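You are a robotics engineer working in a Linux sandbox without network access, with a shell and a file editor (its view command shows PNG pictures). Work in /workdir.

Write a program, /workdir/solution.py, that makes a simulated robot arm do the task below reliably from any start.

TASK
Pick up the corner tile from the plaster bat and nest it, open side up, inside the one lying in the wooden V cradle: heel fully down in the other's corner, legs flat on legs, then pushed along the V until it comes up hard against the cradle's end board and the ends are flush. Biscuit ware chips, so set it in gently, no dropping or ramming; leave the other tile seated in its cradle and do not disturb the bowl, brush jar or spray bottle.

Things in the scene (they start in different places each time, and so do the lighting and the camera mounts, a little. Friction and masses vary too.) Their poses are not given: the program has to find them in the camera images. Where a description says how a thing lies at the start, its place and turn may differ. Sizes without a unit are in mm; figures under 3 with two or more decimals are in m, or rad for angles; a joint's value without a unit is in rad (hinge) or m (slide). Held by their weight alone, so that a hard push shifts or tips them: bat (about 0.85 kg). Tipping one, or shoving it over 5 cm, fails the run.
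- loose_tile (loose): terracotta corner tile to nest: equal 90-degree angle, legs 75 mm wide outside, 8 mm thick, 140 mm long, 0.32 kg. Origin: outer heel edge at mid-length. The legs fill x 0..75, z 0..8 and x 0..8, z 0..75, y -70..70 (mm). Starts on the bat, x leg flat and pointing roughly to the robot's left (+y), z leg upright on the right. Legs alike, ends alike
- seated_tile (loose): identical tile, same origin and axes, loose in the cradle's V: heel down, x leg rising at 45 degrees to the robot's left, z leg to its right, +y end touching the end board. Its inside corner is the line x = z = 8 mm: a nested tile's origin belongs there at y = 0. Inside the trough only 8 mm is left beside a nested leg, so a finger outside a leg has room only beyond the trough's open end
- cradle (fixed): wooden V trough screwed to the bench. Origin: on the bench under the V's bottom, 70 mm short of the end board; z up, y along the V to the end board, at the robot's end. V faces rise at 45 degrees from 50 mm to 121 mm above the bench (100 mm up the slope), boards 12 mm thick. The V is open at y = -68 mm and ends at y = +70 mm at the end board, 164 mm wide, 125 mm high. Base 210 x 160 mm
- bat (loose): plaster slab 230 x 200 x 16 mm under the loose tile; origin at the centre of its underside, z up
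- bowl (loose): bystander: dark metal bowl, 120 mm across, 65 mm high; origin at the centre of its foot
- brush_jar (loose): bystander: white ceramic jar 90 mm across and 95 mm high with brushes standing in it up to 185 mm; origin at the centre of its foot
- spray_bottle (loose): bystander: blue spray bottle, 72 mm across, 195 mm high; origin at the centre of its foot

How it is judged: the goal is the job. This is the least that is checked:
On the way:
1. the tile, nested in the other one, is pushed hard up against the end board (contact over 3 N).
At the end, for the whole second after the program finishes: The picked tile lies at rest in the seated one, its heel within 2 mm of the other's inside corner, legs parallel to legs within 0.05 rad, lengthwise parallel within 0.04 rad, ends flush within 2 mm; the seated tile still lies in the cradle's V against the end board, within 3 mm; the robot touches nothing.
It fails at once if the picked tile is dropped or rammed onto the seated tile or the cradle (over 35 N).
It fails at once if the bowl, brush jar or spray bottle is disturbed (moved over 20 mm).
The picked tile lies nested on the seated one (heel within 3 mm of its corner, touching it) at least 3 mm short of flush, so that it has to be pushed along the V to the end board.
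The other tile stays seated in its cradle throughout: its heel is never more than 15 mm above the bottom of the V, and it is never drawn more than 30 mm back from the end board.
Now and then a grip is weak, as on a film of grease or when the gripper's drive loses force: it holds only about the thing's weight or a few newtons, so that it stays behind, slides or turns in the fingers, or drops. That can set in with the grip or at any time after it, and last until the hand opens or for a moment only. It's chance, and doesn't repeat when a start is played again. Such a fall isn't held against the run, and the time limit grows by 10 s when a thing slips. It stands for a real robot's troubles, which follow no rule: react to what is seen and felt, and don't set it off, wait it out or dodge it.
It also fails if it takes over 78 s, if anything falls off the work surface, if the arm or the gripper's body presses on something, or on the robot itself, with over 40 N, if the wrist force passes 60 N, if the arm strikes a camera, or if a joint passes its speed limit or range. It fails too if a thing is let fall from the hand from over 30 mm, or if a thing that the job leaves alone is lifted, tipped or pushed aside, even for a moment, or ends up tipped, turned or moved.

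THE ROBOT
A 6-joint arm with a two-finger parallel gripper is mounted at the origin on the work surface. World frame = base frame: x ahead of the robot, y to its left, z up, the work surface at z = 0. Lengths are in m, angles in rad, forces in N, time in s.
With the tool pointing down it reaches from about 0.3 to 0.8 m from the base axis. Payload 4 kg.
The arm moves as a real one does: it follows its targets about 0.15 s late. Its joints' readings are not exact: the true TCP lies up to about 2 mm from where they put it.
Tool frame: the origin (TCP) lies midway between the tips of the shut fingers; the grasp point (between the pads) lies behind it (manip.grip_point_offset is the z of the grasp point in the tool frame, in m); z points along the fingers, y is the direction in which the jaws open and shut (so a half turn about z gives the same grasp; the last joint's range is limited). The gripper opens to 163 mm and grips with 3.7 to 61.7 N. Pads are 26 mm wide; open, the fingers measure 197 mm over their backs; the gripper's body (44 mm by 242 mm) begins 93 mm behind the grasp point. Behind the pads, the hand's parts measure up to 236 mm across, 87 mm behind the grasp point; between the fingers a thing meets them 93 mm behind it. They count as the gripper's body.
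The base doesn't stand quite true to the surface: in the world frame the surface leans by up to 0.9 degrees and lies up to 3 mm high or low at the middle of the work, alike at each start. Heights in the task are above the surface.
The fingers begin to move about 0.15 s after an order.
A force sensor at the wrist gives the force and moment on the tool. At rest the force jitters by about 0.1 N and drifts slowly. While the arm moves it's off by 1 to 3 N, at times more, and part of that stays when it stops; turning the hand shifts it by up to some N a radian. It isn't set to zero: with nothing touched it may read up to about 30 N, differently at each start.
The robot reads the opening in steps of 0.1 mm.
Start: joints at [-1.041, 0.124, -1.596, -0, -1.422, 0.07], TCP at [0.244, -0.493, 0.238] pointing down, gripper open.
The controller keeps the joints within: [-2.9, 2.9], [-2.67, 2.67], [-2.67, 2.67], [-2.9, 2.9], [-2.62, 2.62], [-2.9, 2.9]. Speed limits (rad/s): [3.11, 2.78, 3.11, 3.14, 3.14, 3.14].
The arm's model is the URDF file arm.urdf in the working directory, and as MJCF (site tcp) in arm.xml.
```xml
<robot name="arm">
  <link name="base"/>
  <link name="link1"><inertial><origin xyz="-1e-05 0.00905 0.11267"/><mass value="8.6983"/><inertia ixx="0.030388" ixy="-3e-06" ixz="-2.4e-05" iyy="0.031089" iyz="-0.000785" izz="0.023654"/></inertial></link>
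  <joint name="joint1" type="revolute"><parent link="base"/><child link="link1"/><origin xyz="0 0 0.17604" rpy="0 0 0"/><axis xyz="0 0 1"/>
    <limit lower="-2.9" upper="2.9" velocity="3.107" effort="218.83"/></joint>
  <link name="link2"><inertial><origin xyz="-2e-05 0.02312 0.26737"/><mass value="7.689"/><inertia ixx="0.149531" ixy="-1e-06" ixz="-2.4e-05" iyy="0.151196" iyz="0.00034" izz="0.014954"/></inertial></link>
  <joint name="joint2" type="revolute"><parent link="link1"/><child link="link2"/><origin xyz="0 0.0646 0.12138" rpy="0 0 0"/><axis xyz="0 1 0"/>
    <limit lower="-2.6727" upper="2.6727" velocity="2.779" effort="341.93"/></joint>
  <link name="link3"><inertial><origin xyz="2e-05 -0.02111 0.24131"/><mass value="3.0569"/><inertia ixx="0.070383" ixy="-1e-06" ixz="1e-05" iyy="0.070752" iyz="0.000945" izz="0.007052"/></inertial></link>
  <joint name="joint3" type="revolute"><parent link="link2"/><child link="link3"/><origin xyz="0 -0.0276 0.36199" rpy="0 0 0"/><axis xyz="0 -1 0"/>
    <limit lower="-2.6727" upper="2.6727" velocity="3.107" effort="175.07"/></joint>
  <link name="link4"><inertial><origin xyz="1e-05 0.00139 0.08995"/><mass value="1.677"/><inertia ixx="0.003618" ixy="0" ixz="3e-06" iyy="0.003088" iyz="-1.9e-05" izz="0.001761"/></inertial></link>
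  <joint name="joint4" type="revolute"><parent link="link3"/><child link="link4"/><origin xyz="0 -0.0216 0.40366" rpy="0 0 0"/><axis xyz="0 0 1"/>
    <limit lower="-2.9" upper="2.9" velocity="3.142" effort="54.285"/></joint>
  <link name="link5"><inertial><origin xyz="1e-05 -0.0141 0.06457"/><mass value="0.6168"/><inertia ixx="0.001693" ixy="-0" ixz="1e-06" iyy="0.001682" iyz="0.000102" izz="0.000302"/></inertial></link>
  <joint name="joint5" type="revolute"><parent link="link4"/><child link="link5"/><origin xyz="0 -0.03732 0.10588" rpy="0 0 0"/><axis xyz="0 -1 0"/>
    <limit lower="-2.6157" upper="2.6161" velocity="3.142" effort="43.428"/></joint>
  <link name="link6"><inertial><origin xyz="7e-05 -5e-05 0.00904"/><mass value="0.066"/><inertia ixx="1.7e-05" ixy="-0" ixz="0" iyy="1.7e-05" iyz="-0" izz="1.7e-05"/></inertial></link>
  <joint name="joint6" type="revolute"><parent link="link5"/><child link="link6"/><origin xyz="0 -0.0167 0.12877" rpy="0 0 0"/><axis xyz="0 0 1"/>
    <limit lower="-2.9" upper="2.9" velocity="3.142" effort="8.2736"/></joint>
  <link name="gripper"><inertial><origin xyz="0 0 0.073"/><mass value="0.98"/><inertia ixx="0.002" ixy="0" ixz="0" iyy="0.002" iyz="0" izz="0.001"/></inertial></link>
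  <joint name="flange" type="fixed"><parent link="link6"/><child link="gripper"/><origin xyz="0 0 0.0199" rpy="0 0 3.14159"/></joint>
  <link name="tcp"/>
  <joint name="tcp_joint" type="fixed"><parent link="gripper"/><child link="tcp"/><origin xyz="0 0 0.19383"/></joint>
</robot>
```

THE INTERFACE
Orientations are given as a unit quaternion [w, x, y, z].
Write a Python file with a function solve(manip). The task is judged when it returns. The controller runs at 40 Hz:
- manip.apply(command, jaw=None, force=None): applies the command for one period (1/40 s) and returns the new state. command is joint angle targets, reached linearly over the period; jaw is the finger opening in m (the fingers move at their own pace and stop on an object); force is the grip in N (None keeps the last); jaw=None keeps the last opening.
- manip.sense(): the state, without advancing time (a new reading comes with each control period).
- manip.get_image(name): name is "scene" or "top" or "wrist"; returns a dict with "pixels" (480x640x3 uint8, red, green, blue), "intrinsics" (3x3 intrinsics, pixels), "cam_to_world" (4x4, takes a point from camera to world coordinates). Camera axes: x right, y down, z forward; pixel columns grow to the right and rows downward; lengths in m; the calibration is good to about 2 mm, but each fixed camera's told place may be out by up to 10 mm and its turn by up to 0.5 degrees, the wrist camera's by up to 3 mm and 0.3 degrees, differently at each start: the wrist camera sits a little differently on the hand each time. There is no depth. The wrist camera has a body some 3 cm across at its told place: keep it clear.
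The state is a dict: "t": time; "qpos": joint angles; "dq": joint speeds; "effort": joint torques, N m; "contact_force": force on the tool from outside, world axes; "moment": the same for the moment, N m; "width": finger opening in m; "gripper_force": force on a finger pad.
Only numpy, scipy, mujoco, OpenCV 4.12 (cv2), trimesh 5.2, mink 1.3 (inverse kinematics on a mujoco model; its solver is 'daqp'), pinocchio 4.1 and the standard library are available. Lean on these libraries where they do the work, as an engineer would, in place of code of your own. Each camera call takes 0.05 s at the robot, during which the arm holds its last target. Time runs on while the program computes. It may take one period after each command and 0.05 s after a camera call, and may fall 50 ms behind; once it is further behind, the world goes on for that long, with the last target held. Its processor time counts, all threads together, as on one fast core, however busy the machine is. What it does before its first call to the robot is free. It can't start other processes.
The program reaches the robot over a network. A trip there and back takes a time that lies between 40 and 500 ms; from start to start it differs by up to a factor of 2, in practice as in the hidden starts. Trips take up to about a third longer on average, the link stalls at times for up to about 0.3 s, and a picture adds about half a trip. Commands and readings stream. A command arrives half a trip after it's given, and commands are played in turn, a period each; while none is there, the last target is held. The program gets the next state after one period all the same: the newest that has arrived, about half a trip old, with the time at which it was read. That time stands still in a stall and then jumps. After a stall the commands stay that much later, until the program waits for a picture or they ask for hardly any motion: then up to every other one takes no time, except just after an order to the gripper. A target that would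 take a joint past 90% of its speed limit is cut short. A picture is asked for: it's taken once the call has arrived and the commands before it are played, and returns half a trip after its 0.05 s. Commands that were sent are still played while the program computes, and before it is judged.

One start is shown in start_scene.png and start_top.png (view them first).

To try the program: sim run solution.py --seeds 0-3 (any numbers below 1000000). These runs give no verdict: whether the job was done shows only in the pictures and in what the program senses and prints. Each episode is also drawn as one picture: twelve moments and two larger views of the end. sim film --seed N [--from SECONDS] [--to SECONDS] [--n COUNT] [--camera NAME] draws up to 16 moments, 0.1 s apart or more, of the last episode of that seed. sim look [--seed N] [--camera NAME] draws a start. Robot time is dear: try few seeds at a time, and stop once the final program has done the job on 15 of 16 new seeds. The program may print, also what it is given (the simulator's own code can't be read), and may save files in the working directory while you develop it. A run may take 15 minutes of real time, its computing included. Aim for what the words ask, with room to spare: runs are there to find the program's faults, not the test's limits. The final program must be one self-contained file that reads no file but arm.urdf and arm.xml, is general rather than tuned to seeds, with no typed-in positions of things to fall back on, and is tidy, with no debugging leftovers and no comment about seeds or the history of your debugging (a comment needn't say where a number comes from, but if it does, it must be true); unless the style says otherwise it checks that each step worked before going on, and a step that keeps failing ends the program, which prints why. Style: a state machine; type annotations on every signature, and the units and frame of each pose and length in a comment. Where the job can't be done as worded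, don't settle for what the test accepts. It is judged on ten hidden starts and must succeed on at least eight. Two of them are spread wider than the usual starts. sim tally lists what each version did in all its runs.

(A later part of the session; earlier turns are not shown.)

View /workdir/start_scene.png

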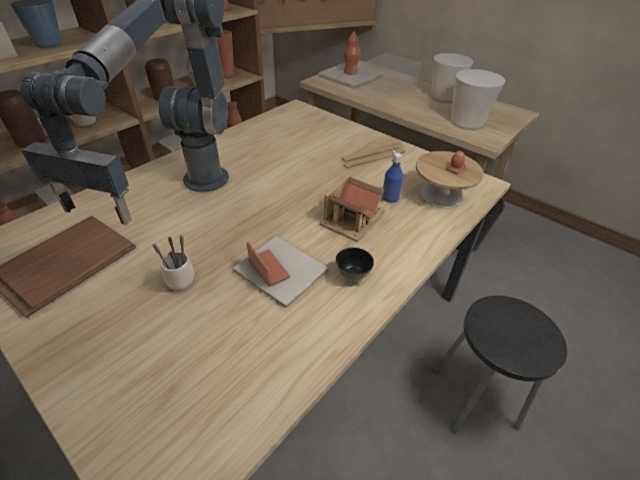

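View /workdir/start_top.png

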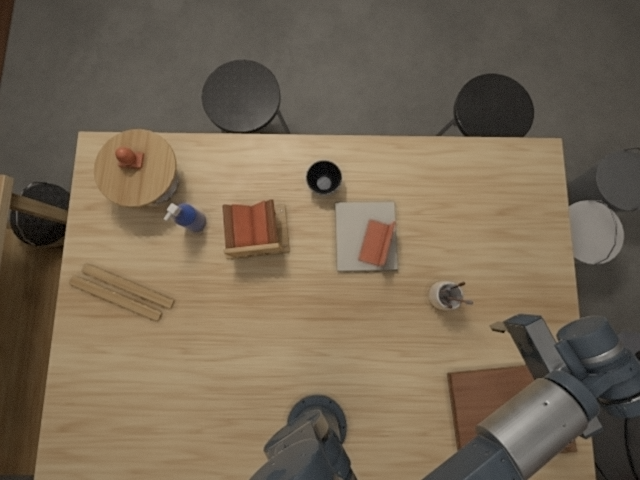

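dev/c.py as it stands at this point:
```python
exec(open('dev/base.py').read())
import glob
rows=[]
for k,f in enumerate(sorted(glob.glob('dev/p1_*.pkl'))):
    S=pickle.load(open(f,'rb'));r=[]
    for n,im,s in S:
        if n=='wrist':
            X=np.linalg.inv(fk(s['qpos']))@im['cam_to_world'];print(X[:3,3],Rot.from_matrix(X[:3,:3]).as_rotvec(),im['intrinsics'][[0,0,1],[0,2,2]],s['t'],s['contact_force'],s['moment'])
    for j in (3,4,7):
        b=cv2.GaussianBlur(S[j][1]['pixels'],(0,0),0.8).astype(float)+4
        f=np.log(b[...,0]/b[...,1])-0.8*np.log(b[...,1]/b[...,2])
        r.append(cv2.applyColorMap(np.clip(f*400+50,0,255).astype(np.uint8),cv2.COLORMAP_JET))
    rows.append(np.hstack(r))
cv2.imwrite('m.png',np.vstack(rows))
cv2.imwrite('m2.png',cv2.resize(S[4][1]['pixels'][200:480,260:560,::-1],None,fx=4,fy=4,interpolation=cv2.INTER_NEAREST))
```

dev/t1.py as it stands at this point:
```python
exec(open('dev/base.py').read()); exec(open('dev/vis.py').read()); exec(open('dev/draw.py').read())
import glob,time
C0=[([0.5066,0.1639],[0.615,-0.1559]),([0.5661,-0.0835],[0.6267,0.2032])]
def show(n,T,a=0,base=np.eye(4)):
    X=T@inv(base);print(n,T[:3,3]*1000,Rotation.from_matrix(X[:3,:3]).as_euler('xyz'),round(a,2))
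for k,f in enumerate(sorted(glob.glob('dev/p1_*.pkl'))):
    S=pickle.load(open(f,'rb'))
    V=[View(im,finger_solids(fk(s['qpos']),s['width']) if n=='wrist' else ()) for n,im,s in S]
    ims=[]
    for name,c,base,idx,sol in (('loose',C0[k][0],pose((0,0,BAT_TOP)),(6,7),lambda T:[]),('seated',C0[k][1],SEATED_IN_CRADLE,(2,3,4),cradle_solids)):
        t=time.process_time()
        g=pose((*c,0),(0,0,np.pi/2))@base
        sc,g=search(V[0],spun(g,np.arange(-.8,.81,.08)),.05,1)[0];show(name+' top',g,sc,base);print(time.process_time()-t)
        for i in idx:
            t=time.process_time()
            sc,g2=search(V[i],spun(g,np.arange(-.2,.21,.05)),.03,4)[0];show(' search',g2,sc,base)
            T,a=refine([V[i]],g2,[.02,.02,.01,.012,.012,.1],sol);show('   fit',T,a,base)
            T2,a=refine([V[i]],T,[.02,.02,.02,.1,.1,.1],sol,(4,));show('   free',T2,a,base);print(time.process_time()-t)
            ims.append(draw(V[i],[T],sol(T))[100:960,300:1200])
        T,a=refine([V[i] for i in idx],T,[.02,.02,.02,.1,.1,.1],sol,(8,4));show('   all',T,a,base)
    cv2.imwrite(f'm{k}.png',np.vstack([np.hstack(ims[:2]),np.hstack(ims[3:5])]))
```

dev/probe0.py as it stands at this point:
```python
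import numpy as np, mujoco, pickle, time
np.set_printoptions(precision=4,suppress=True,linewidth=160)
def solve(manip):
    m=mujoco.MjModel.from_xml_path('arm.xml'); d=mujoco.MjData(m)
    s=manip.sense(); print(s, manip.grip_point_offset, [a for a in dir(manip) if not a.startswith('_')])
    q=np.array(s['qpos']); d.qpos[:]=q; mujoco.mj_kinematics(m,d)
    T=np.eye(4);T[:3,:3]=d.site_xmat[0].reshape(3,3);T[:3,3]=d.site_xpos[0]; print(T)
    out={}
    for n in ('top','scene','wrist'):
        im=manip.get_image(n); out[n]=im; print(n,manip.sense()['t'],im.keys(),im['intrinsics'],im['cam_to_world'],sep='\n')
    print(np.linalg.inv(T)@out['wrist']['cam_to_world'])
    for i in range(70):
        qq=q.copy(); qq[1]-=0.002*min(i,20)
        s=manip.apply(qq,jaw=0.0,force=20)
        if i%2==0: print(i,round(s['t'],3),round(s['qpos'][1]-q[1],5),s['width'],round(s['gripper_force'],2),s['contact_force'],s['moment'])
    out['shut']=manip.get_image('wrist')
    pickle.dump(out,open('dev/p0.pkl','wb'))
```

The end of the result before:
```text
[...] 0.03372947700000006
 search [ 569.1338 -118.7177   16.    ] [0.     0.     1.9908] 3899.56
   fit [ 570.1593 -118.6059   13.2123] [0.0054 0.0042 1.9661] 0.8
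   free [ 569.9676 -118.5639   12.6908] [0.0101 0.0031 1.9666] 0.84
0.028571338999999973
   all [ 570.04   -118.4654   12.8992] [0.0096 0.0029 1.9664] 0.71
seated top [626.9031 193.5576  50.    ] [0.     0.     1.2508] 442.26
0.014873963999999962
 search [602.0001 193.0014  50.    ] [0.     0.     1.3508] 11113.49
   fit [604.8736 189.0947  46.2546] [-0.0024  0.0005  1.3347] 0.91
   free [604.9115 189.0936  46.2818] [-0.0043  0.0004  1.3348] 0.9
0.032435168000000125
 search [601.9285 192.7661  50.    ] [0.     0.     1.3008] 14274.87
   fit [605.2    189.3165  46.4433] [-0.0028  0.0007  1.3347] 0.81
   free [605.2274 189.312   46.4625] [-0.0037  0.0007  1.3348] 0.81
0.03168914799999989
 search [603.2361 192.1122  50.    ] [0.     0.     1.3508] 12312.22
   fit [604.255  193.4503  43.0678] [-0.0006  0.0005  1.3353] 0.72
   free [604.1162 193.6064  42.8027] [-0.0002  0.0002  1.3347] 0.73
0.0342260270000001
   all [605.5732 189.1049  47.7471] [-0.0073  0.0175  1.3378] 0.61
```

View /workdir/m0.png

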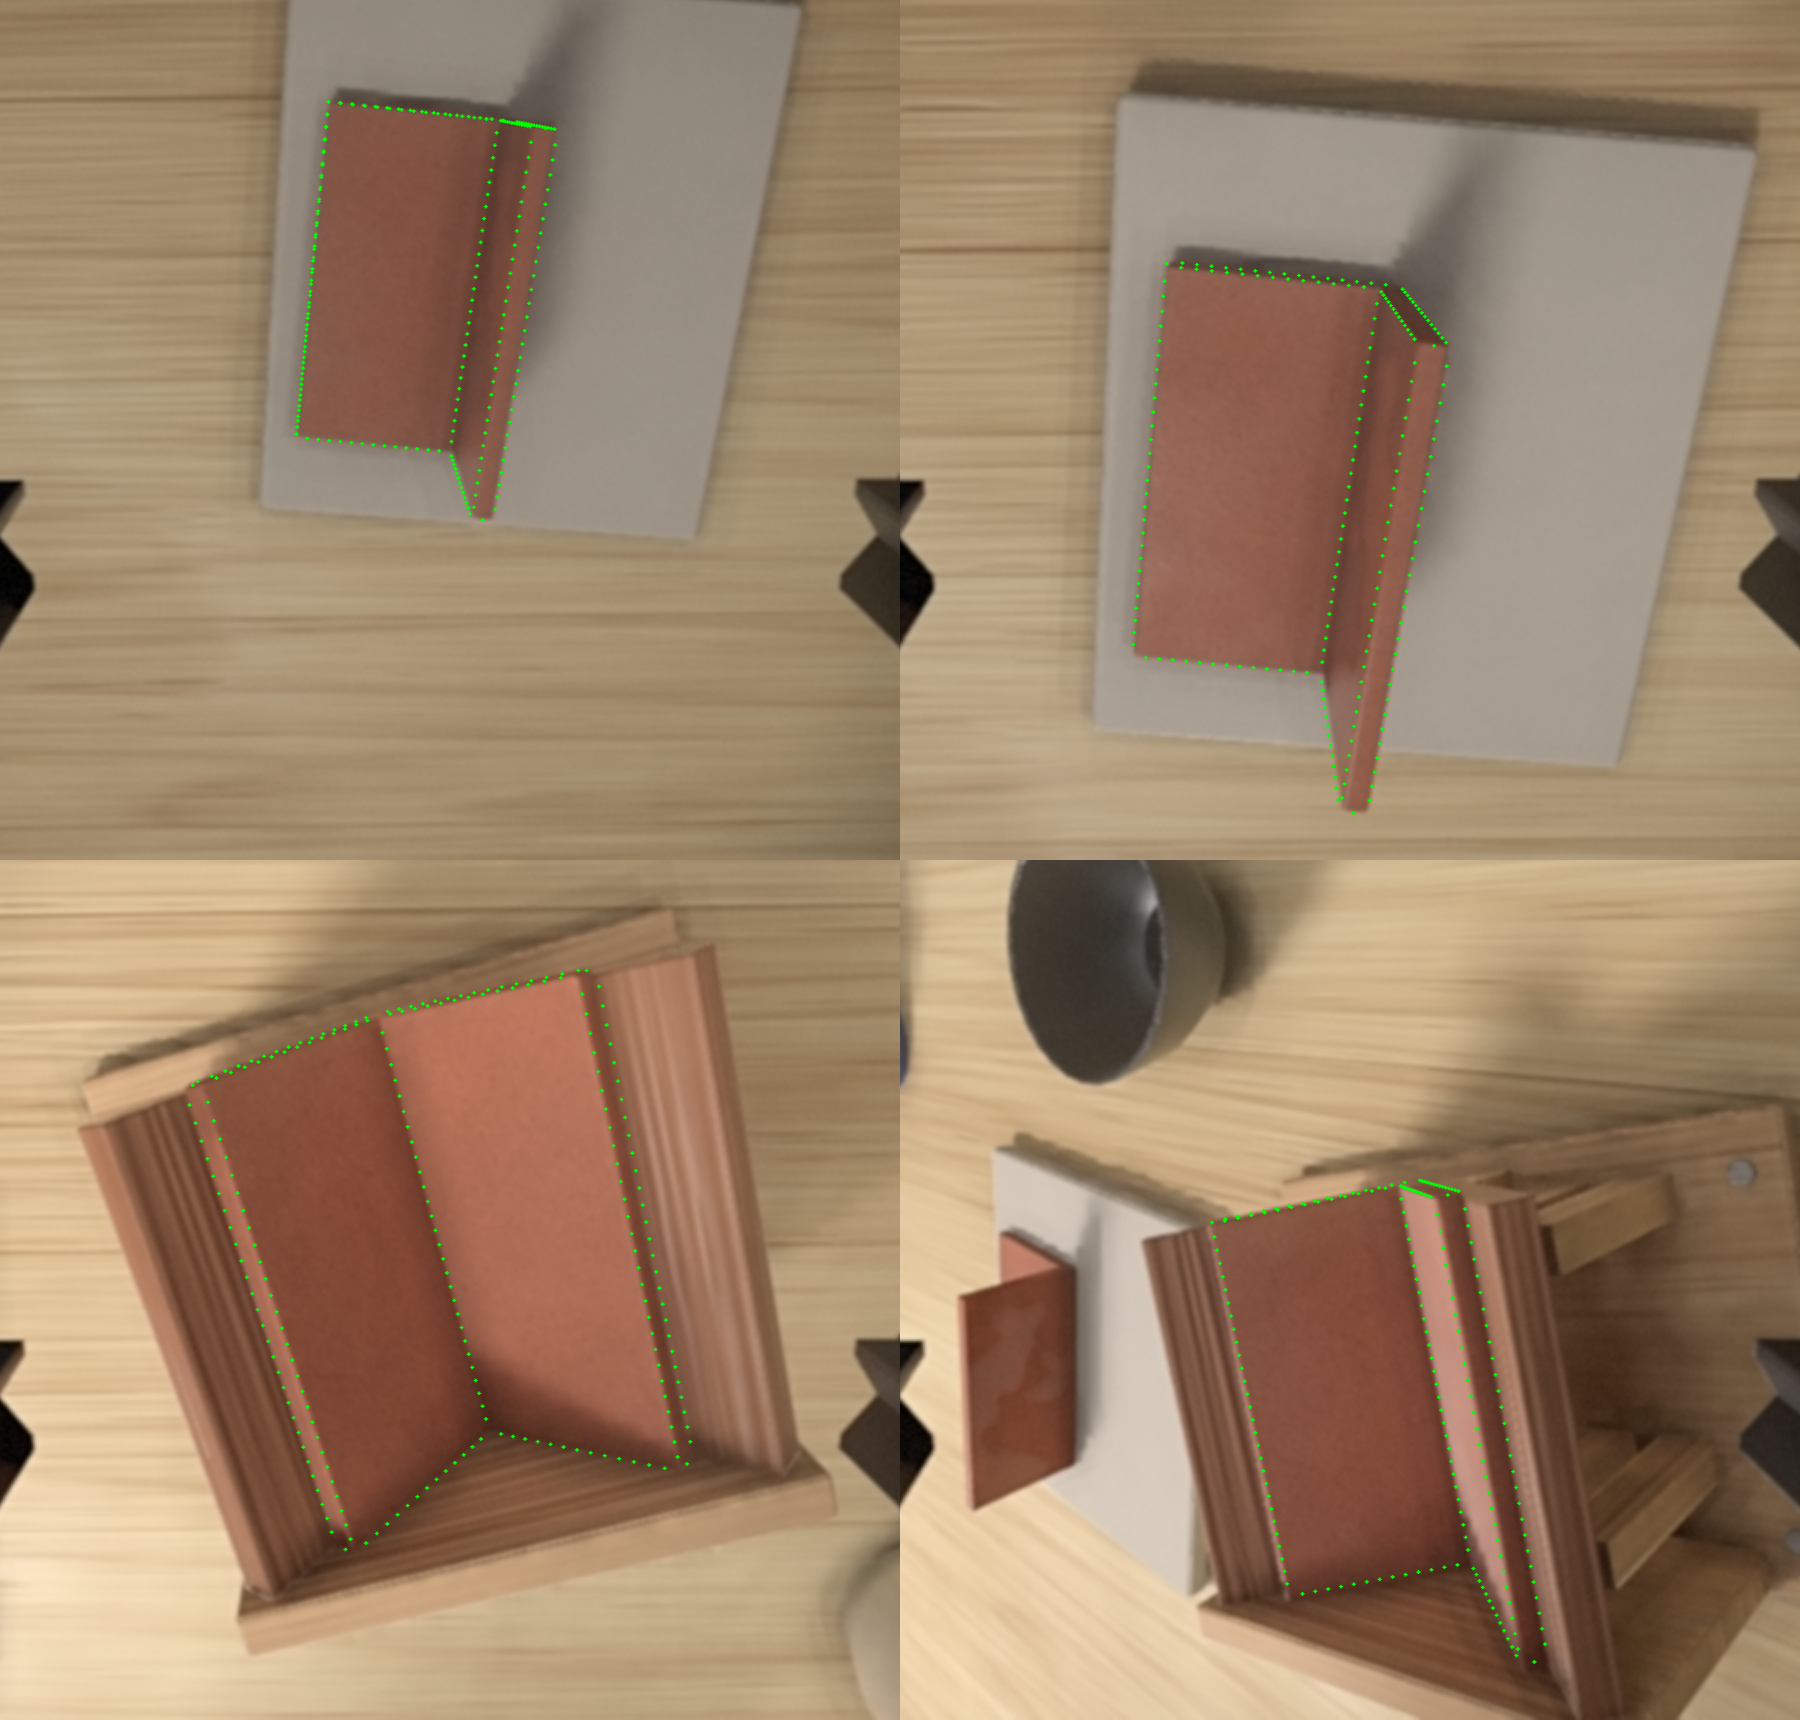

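```bash
cd /workdir; cat > dev/t2.py <<'E'
exec(open('dev/base.py').read()); exec(open('dev/vis.py').read())
import glob,time
C0=[([0.5066,0.1639],[0.615,-0.1559]),([0.5661,-0.0835],[0.6267,0.2032])]
D=[];T0={}
for k,f in enumerate(sorted(glob.glob('dev/p1_*.pkl'))):
    S=pickle.load(open(f,'rb'))
    V=[View(im,finger_solids(fk(s['qpos']),s['width']) if n=='wrist' else ()) for n,im,s in S]
    for o,(c,base,idx,sol) in enumerate(((C0[k][0],pose((0,0,BAT_TOP)),(6,7),lambda T:[]),(C0[k][1],SEATED_IN_CRADLE,(2,3,4),cradle_solids))):
        g=pose((*c,0),(0,0,np.pi/2))@base
        sc,g=search(V[0],spun(g,np.arange(-.8,.81,.08)),.05,1)[0]
        for i in idx:
            sc,g2=search(V[i],spun(g,np.arange(-.2,.21,.05)),.03,4)[0]
            T,a=refine([V[i]],g2,[.02,.02,.01,.012,.012,.1],sol)
            T,a=refine([V[i]],T,[.02,.02,.02,.1,.1,.1],sol,(4,))
            D.append((k,o,V[i],V[i].match_edges(T,2,sol(T),False),T));T0[k,o]=T
            print(k,o,i,S[i][2]['dq'])
def proj(v,P,cam,I):
    l=carry(inv(cam),P);n=l[:,:2]/l[:,2:];n=n*(1+I[0]*(n**2).sum(1,keepdims=True))
    return n*v.lens[0,0]*(1+I[1])+v.lens[:2,2]+I[2:4]*475
def run(mask,free):
    def res(x):
        I=x[:4]*mask;r=[]
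        for j,(k,o,v,(P,F,A,W),T) in enumerate(D):
            e=x[4+6*k:10+6*k];t=x[16+6*j:][:6] if free else x[16+6*(2*k+o):][:6]
            r.append(W*((proj(v,carry((T if free else T0[k,o])@pose(t[:3],t[3:]),P),v.camera@pose(e[:3],e[3:]),I)-F)*A).sum(1))
        return np.concatenate(r+[x[:4]*.1,x[4:16]*np.tile([100,100,100,100,100,100],2)])
    s=least_squares(res,np.zeros(16+60),loss='soft_l1',f_scale=.3,x_scale=.01)
    print(mask,free,round(s.cost,1),s.x[:4],s.x[4:16]*1000)
    if not free: print([ (T0[k,o]@pose(s.x[16+6*(2*k+o):][:3]))[:3,3]*1000 for k in (0,1) for o in (0,1)])
for m in ([0,0,0,0],[1,0,0,0],[1,1,0,0],[1,1,1,1]):
    run(np.array(m),True);run(np.array(m),False)
E
python dev/t2.py
```

```text
0 0 6 [ 0.0082  0.0013 -0.0088 -0.0025  0.0007  0.0009]
0 0 7 [-0.0002  0.0008  0.0004  0.0004 -0.002   0.0008]
0 1 2 [ 0.0041  0.0026  0.002  -0.0006  0.0011  0.0006]
0 1 3 [ 0.001   0.0004  0.      0.001  -0.0009 -0.0002]
0 1 4 [-0.0054 -0.0003  0.0102  0.002  -0.0018 -0.0005]
1 0 6 [ 0.0017  0.0004 -0.0052 -0.0021  0.0004  0.0008]
1 0 7 [-0.0011  0.0015  0.0011 -0.0001  0.0008 -0.0011]
1 1 2 [-0.0003  0.0054  0.0023  0.0004  0.0011 -0.0001]
1 1 3 [-0.0002  0.0005  0.0002  0.001   0.0025  0.    ]
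1 1 4 [-0.0065 -0.0001  0.0026  0.0007 -0.0021 -0.0002]
[0 0 0 0] True 139.2 [0. 0. 0. 0.] [ 0. -0.  0.  0.  0. -0. -0. -0. -0. -0.  0.  0.]
[0 0 0 0] False 184.3 [0. 0. 0. 0.] [-3.0211  0.4377 -2.1387  1.9882  3.5488  4.7877  0.3493  1.1075 -4.4721  1.2264 -7.4972 18.0472]
[array([510.8528, 122.8371,  14.5435]), array([ 613.638 , -163.7918,   50.9866]), array([ 570.1464, -115.9364,   17.7915]), array([604.9337, 191.5585,  50.5743])]
[1 0 0 0] True 136.8 [-0.0341 -0.     -0.      0.    ] [-0.  0.  0. -0. -0. -0.  0.  0. -0.  0. -0. -0.]
[1 0 0 0] False 180.6 [-0.0373 -0.     -0.     -0.    ] [-2.8373  0.3483 -1.1504  1.4051  3.6405  5.0995  0.5236  0.9682 -3.0498  1.1937 -7.4192 18.7396]
[array([510.6673, 122.5921,  14.5976]), array([ 613.483 , -163.9454,   50.8924]), array([ 570.0312, -116.1702,   17.3057]), array([604.989 , 191.491 ,  50.4924])]
[1 1 0 0] True 136.8 [-0.0345 -0.0018  0.      0.    ] [-0. -0. -0. -0. -0. -0. -0.  0. -0. -0. -0. -0.]
[1 1 0 0] False 180.2 [-0.0377 -0.0039 -0.      0.    ] [-2.6909  0.0444 -0.0641  1.0535  3.4796  5.0726  0.7068  0.8236 -1.9645  1.1388 -7.8177 19.1298]
[array([510.8998, 122.5089,  14.775 ]), array([ 613.6692, -164.0564,   50.8388]), array([ 570.2122, -116.2245,   17.5268]), array([605.0951, 191.412 ,  50.4956])]
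[1 1 1 1] True 130.4 [-0.0293 -0.0209  0.0371 -0.01  ] [ 0.  0.  0.  0.  0.  0. -0. -0.  0. -0. -0.  0.]
[1 1 1 1] False 172.4 [ 0.0062 -0.0068  0.0336  0.013 ] [ -3.029    0.0194   0.4182  -9.4211  36.3707   7.0124   0.7237   0.2663  -0.3806 -11.6027  25.5885  19.1719]
[array([511.6669, 123.1047,  14.4829]), array([ 614.2441, -163.5937,   51.1026]), array([ 570.362 , -116.2782,   15.7868]), array([605.761 , 191.4907,  50.4765])]
```

```bash
cd /workdir; mkdir -p dev/looks; time (for s in $(seq 10 45); do f=$(sim look --seed $s --camera top | awk '{print $2}'); cp $f dev/looks/$s.png; done); cat > dev/c.py <<'E'
import cv2,numpy as np
I=[cv2.imread(f'dev/looks/{s}.png')[120:370,160:480] for s in range(10,46)]
for s,i in zip(range(10,46),I): cv2.putText(i,str(s),(5,240),0,.7,(0,0,0),2)
cv2.imwrite('m.png',np.vstack([np.hstack(I[6*k:6*k+6]) for k in range(6)]))
# straightness of the bench's far edge
import pickle,glob
for f in sorted(glob.glob('dev/p1_*.pkl')):
    im=pickle.load(open(f,'rb'))[0][1];print(im['cam_to_world'])
    p=cv2.GaussianBlur(im['pixels'].astype(float),(0,0),1);d=np.diff(p[...,0]-p[...,2],axis=0)
    x=np.arange(180,540);y=d[110:170,180:540].argmax(0)+110
    c=np.polyfit(x-320,y,2);k=np.abs(np.polyval(c,x-320)-y)<2;print(np.polyfit(x[k]-320,y[k],2),k.mean())
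E
python dev/c.py
```

View /workdir/m.png

```text
[[-0.04154294 -0.97867802  0.20115546  0.36032922]
 [-0.99911773  0.04193287 -0.00232412  0.013514  ]
 [-0.00616046 -0.20107454 -0.97955657  1.19859443]
 [ 0.          0.          0.          1.        ]]
[-2.59995051e-06 -4.11026644e-02  1.45330691e+02] 1.0
[[ 0.01364709 -0.98005593  0.19825271  0.37525073]
 [-0.99937152 -0.0198562  -0.0293649   0.02861276]
 [ 0.03271579 -0.19772737 -0.97971096  1.2083078 ]
 [ 0.          0.          0.          1.        ]]
[1.72586780e-06 2.65018507e-02 1.43279067e+02] 1.0

real	0m54.928s
user	0m1.076s
sys	0m0.397s
```

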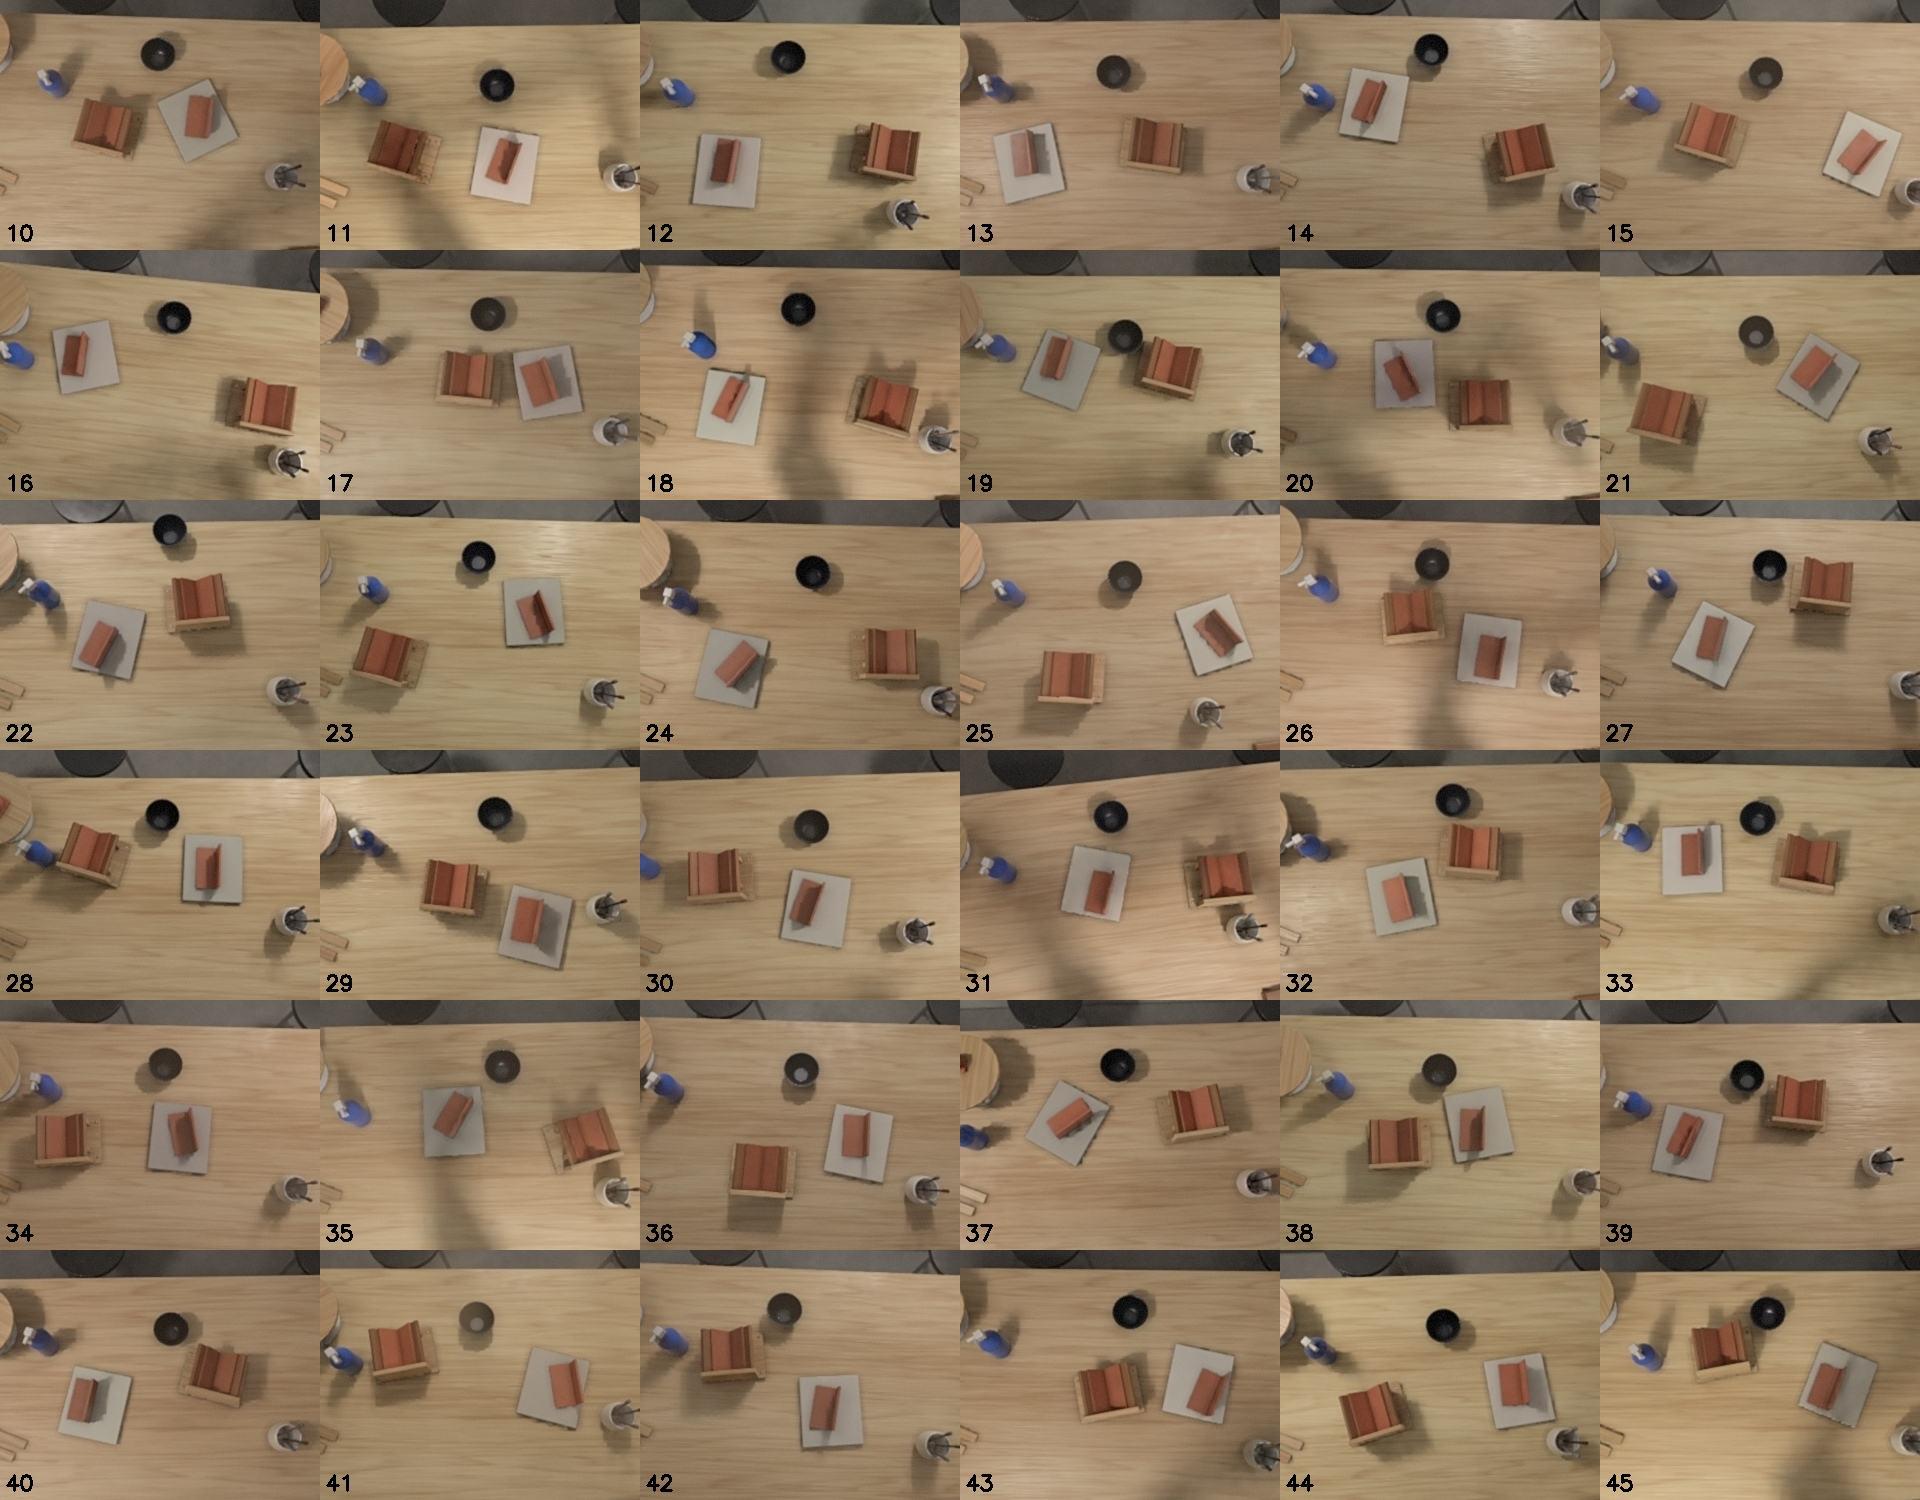

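```bash
cd /workdir; cat > dev/plan.py <<'E'


def on_bench(view: View, shrink: int = 1) -> Array:
    """Mask of the pixels that show the part of the bench in or near the arm's reach."""
    slab = box((0.25, 0.92), (-0.62, 0.62), (0, 0.001))  # m, world
    return view.outline([(np.eye(4), slab)], shrink)


def survey_tiles(top: View) -> tuple[Pose, Pose] | None:
    """Rough world poses of the loose and the seated tile: the one with plaster around it is loose."""
    mask = np.uint8(top.evidence(1) > 0) & on_bench(top)
    count, labels, stats, centres = cv2.connectedComponentsWithStats(mask)
    tint = np.log((top.rgb[..., 0] + 4) / (top.rgb[..., 2] + 4))
    blobs = []
    for i in range(1, count):
        spot = top.at_height(centres[i], 0.05)
        if stats[i, cv2.CC_STAT_AREA] > 300 and spot[0] > 0.35 and norm(spot[:2]) < 0.85:
            rim = cv2.dilate(np.uint8(labels == i), np.ones((15, 15), np.uint8)) > mask
            blobs.append((float(np.percentile(tint[rim], 25)), spot))
    if len(blobs) < 2:
        return None
    blobs.sort(key=lambda blob: blob[0])
    found = []
    for (_, spot), rest, turn in ((blobs[0], pose((0, 0, BAT_TOP)), 1.3), (blobs[-1], SEATED_IN_CRADLE, 0.7)):
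        guess = pose((spot[0], spot[1], 0), (0, 0, np.pi / 2)) @ rest
        found.append(search(top, spun(guess, np.arange(-turn, turn, 0.05)), 0.06, 1)[0][1])
    return found[0], found[1]


def survey_bystanders(top: View, loose: Pose) -> Array:
    """Rows of (x, y, radius, height), m, world: upright cylinders round the bottle, bowl and jar."""
    red, green, blue = cv2.split(top.rgb + 4)
    bench = on_bench(top)
    tint = np.log(red / blue)
    wood_tint, wood_level = np.median(tint[bench > 0]), np.median(green[bench > 0])
    taken = np.zeros_like(bench)
    bat = box((-0.07, 0.12), (-0.12, 0.12), (0, 0.001))  # m, tile frame: sure to be plaster or tile
    kinds = (  # colour mask; then, in m: radius and height of the coloured part, keep-out radius and height
        (tint < -0.3, 0.036, 0.065, 0.040, 0.195),
        (green < 0.42 * wood_level, 0.060, 0.050, 0.060, 0.065),
        ((tint < 0.55 * wood_tint) & (top.outline([(loose, bat)], 1) == 0), 0.045, 0.070, 0.070, 0.185))
    rows = []
    for colour, size, level, radius, height in kinds:
        reach = round(size * top.lens[0, 0] / (top.camera[2, 3] - level))
        kernel = np.zeros((4 * reach + 1,) * 2, np.float32)
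        cv2.circle(kernel, (2 * reach,) * 2, round(1.7 * reach), -1.0, -1)
        cv2.circle(kernel, (2 * reach,) * 2, round(1.2 * reach), 0.0, -1)
        cv2.circle(kernel, (2 * reach,) * 2, reach, 1.0, -1)
        score = cv2.filter2D(np.float32(colour & (taken == 0)), -1, kernel) * bench
        where = cv2.minMaxLoc(score)[3]
        cv2.circle(taken, where, round(1.3 * reach), 1, -1)
        rows.append([*top.at_height(np.array(where), level)[:2], radius, height])
    return np.array(rows)


# ---------------------------------------------------------------- kinematics and clearance


class Kinematics:
    """Forward and inverse kinematics of the TCP (world poses, joint angles in rad)."""

    LIMITS = np.array([2.9, 2.67, 2.67, 2.9, 2.62, 2.9]) - 0.06
    ELBOW_BEND = 0.35  # rad: stay this far from the stretched arm

    def __init__(self) -> None:
        self.config = mink.Configuration(mujoco.MjModel.from_xml_path("arm.xml"))
        self.config.model.jnt_limited[:] = 0  # the ranges are checked in `reach`
        self.task = mink.FrameTask("tcp", "site", position_cost=1.0, orientation_cost=0.3)

    def tool(self, joints: Array) -> Pose:
        self.config.update(joints)
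        return self.config.get_transform_frame_to_world("tcp", "site").as_matrix()

    def follow(self, tool: Pose, joints: Array) -> Array | None:
        """The solution next to `joints`, or None if there is none."""
        self.config.update(joints)
        self.task.set_target(mink.SE3.from_matrix(tool))
        for _ in range(14):
            step = mink.solve_ik(self.config, [self.task], 1.0, "daqp", damping=1e-6, limits=[])
            self.config.integrate_inplace(step, min(1.0, 0.6 / (np.abs(step).max() + 1e-9)))
            if np.abs(step).max() < 1e-3:
                return self.config.q if norm(self.task.compute_error(self.config)) < 1e-4 else None
        return None

    def reach(self, tool: Pose) -> Array | None:
        """The elbow-up, wrist-down solution well inside the joint ranges, or None."""
        wrist = carry(tool, (0, 0, -0.3425))
        bearing = np.arctan2(wrist[1], wrist[0])
        joints = self.follow(tool, np.array([bearing, 0.4, -1.2, 0, -1.5, bearing - np.arctan2(*tool[1::-1, 0])]))
        if joints is None:
            return None
        joints = (joints + np.pi) % (2 * np.pi) - np.pi
        usable = (np.abs(joints) < self.LIMITS).all() and joints[2] < -self.ELBOW_BEND and joints[4] < -0.3
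        return joints if usable else None


def hand_points(width: float) -> Array:
    """Points (m, tool frame) on the fingers at an opening (m), the gripper's body, the camera and the wrist."""
    backs = (-width / 2 - FINGER_THICK, width / 2 + FINGER_THICK)
    fingers = itertools.product((-PAD_HALF, PAD_HALF), backs, (0, -0.03, -0.06, -0.09))
    body = itertools.product((-0.022, 0.022), np.linspace(-0.121, 0.121, 11), (-0.102, -0.145, -0.19))
    camera = box((0.065, 0.102), (-0.04, 0.0), (-0.19, -0.155))
    wrist = [(r * np.cos(a), r * np.sin(a), z) for a in np.arange(8) * np.pi / 4
             for r, z in ((0.045, -0.22), (0.05, -0.28), (0.08, -0.34))]
    return np.vstack([list(fingers), list(body), camera, wrist])


def gap_to_cylinders(points: Array, cylinders: Array) -> float:
    """Least signed distance (m) from world points (m) to upright cylinders standing on the bench."""
    out = np.stack([norm(points[:, None, :2] - cylinders[:, :2], axis=2) - cylinders[:, 2],
                    points[:, 2:] - cylinders[:, 3]])
    return float((norm(np.maximum(out, 0), axis=0) + np.minimum(out.max(0), 0)).min())


def gap_to_solids(points: Array, solids: Iterable[Solid]) -> float:
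    """Least signed distance (m) from world points (m) to boxes."""
    least = np.inf
    for frame, corners in solids:
        local = carry(inv(frame), points)
        out = np.maximum(corners[0] - local, local - corners[-1])
        least = min(least, (norm(np.maximum(out, 0), axis=1) + np.minimum(out.max(1), 0)).min())
    return float(least)


def raised(frame: Pose, height: float) -> Pose:
    """A world pose moved straight up by `height` (m)."""
    return pose((0, 0, height)) @ frame


@dataclass(frozen=True)
class Grasp:
    """A pinch on the z leg next to one end, which will overhang the trough's open end."""

    end: int  # sign of the tile's y at the gripped end
    lean: float  # rad: the hand leans this far over the tile, in the plane of the leg
    camera_out: bool  # whether the camera is on the side away from the tile

    @property
    def tool(self) -> Pose:
        """Tool pose in the tile frame."""
        sin, cos = np.sin(self.lean), np.cos(self.lean)
        z_axis = np.array([0, self.end * sin, -cos])
        x_axis = np.array([0, self.end * cos, sin]) * (1 if self.camera_out else -1)
        out = pose((THICK / 2, self.end * (HALF - 0.018 + 0.012 * sin), 0.045 + 0.008 * sin))
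        out[:3, :3] = np.column_stack([x_axis, np.cross(z_axis, x_axis), z_axis])
        return out

    def nest(self, seated: Pose, tool: Pose | None = None) -> Pose:
        """World pose of the nested tile, drawn back until the outer finger is clear of the trough.

        `seated` is a world pose; `tool` is the tool pose in the tile frame, if it isn't the planned one.
        """
        edges = carry(self.tool if tool is None else tool,
                      list(itertools.product((-0.014, 0.014), (0,), np.linspace(0, -0.09, 31))))
        beside_board = edges[edges[:, 2] < 0.1 - THICK + 0.002]
        overhang = HALF - (self.end * beside_board[:, 1]).min() + 0.005
        return seated @ (SWAP_LEGS if self.end > 0 else np.eye(4)) @ pose((THICK, self.end * overhang, THICK))
E
cat > dev/t3.py <<'E'
exec(open('dev/vis.py').read()+open('dev/plan.py').read()); exec(open('dev/draw.py').read())
import pickle,time
np.set_printoptions(precision=3,suppress=True,linewidth=160)
im0=pickle.load(open('dev/p0.pkl','rb'))['top'];K=Kinematics();I=[];L={}
for s in range(10,46):
    im=dict(im0,pixels=cv2.imread(f'dev/looks/{s}.png')[...,::-1].copy());v=View(im)
    t=time.process_time()
    lo,se=survey_tiles(v);B=survey_bystanders(v,lo);t1=time.process_time();L[s]=(lo,se,B)
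    o=draw(v,[lo,se],z=1)
    for b in B:
        for z in (0,b[3]):
            a=np.arange(0,6.3,.2);cv2.polylines(o,[np.int32(v.project(np.c_[b[0]+b[2]*np.cos(a),b[1]+b[2]*np.sin(a),0*a+z]))],True,(0,0,255))
    I.append(o[120:370,170:490])
    out=[]
    for e in (-1,1):
      for c in (True,False):
        r=[]
        for l in (0,.2,.4):
            g=Grasp(e,l,c);P=lo@g.tool;Q=g.nest(se)@g.tool
            ok=all(K.reach(T) is not None for T in (P,raised(P,.08),Q,raised(Q,.09)))
            gap=min(gap_to_cylinders(carry(T,hand_points(.04)),B) for T in (P,Q,raised(Q,.045)))
            r.append(f'{gap*1000:4.0f}' if ok else '   .')
        out.append(''.join(r))
    print(s,se[:2,3],' |'.join(out),round(t1-t,2),round(time.process_time()-t1,2))
cv2.imwrite('m.png',np.vstack([np.hstack(I[6*k:6*k+6]) for k in range(6)]))
pickle.dump(L,open('dev/layouts.pkl','wb'))
E
python dev/t3.py
```

View /workdir/m.png

```text
10 [0.576 0.172]  125 111  99 |   .   .   . |   .   .   . |   . -24 -28 0.1 0.02
11 [0.505 0.248]   50  58  66 |   .   .   . | -18 -10  -3 | -10  -0  11 0.09 0.02
12 [ 0.491 -0.279]  110 129 127 | 113  90  67 | 163 183 152 | 163 153 128 0.09 0.03
Traceback (most recent call last):
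  File "/workdir/dev/t3.py", line 8, in <module>
    lo,se=survey_tiles(v);B=survey_bystanders(v,lo);t1=time.process_time();L[s]=(lo,se,B)
    ^^^^^
TypeError: cannot unpack non-iterable NoneType object
```

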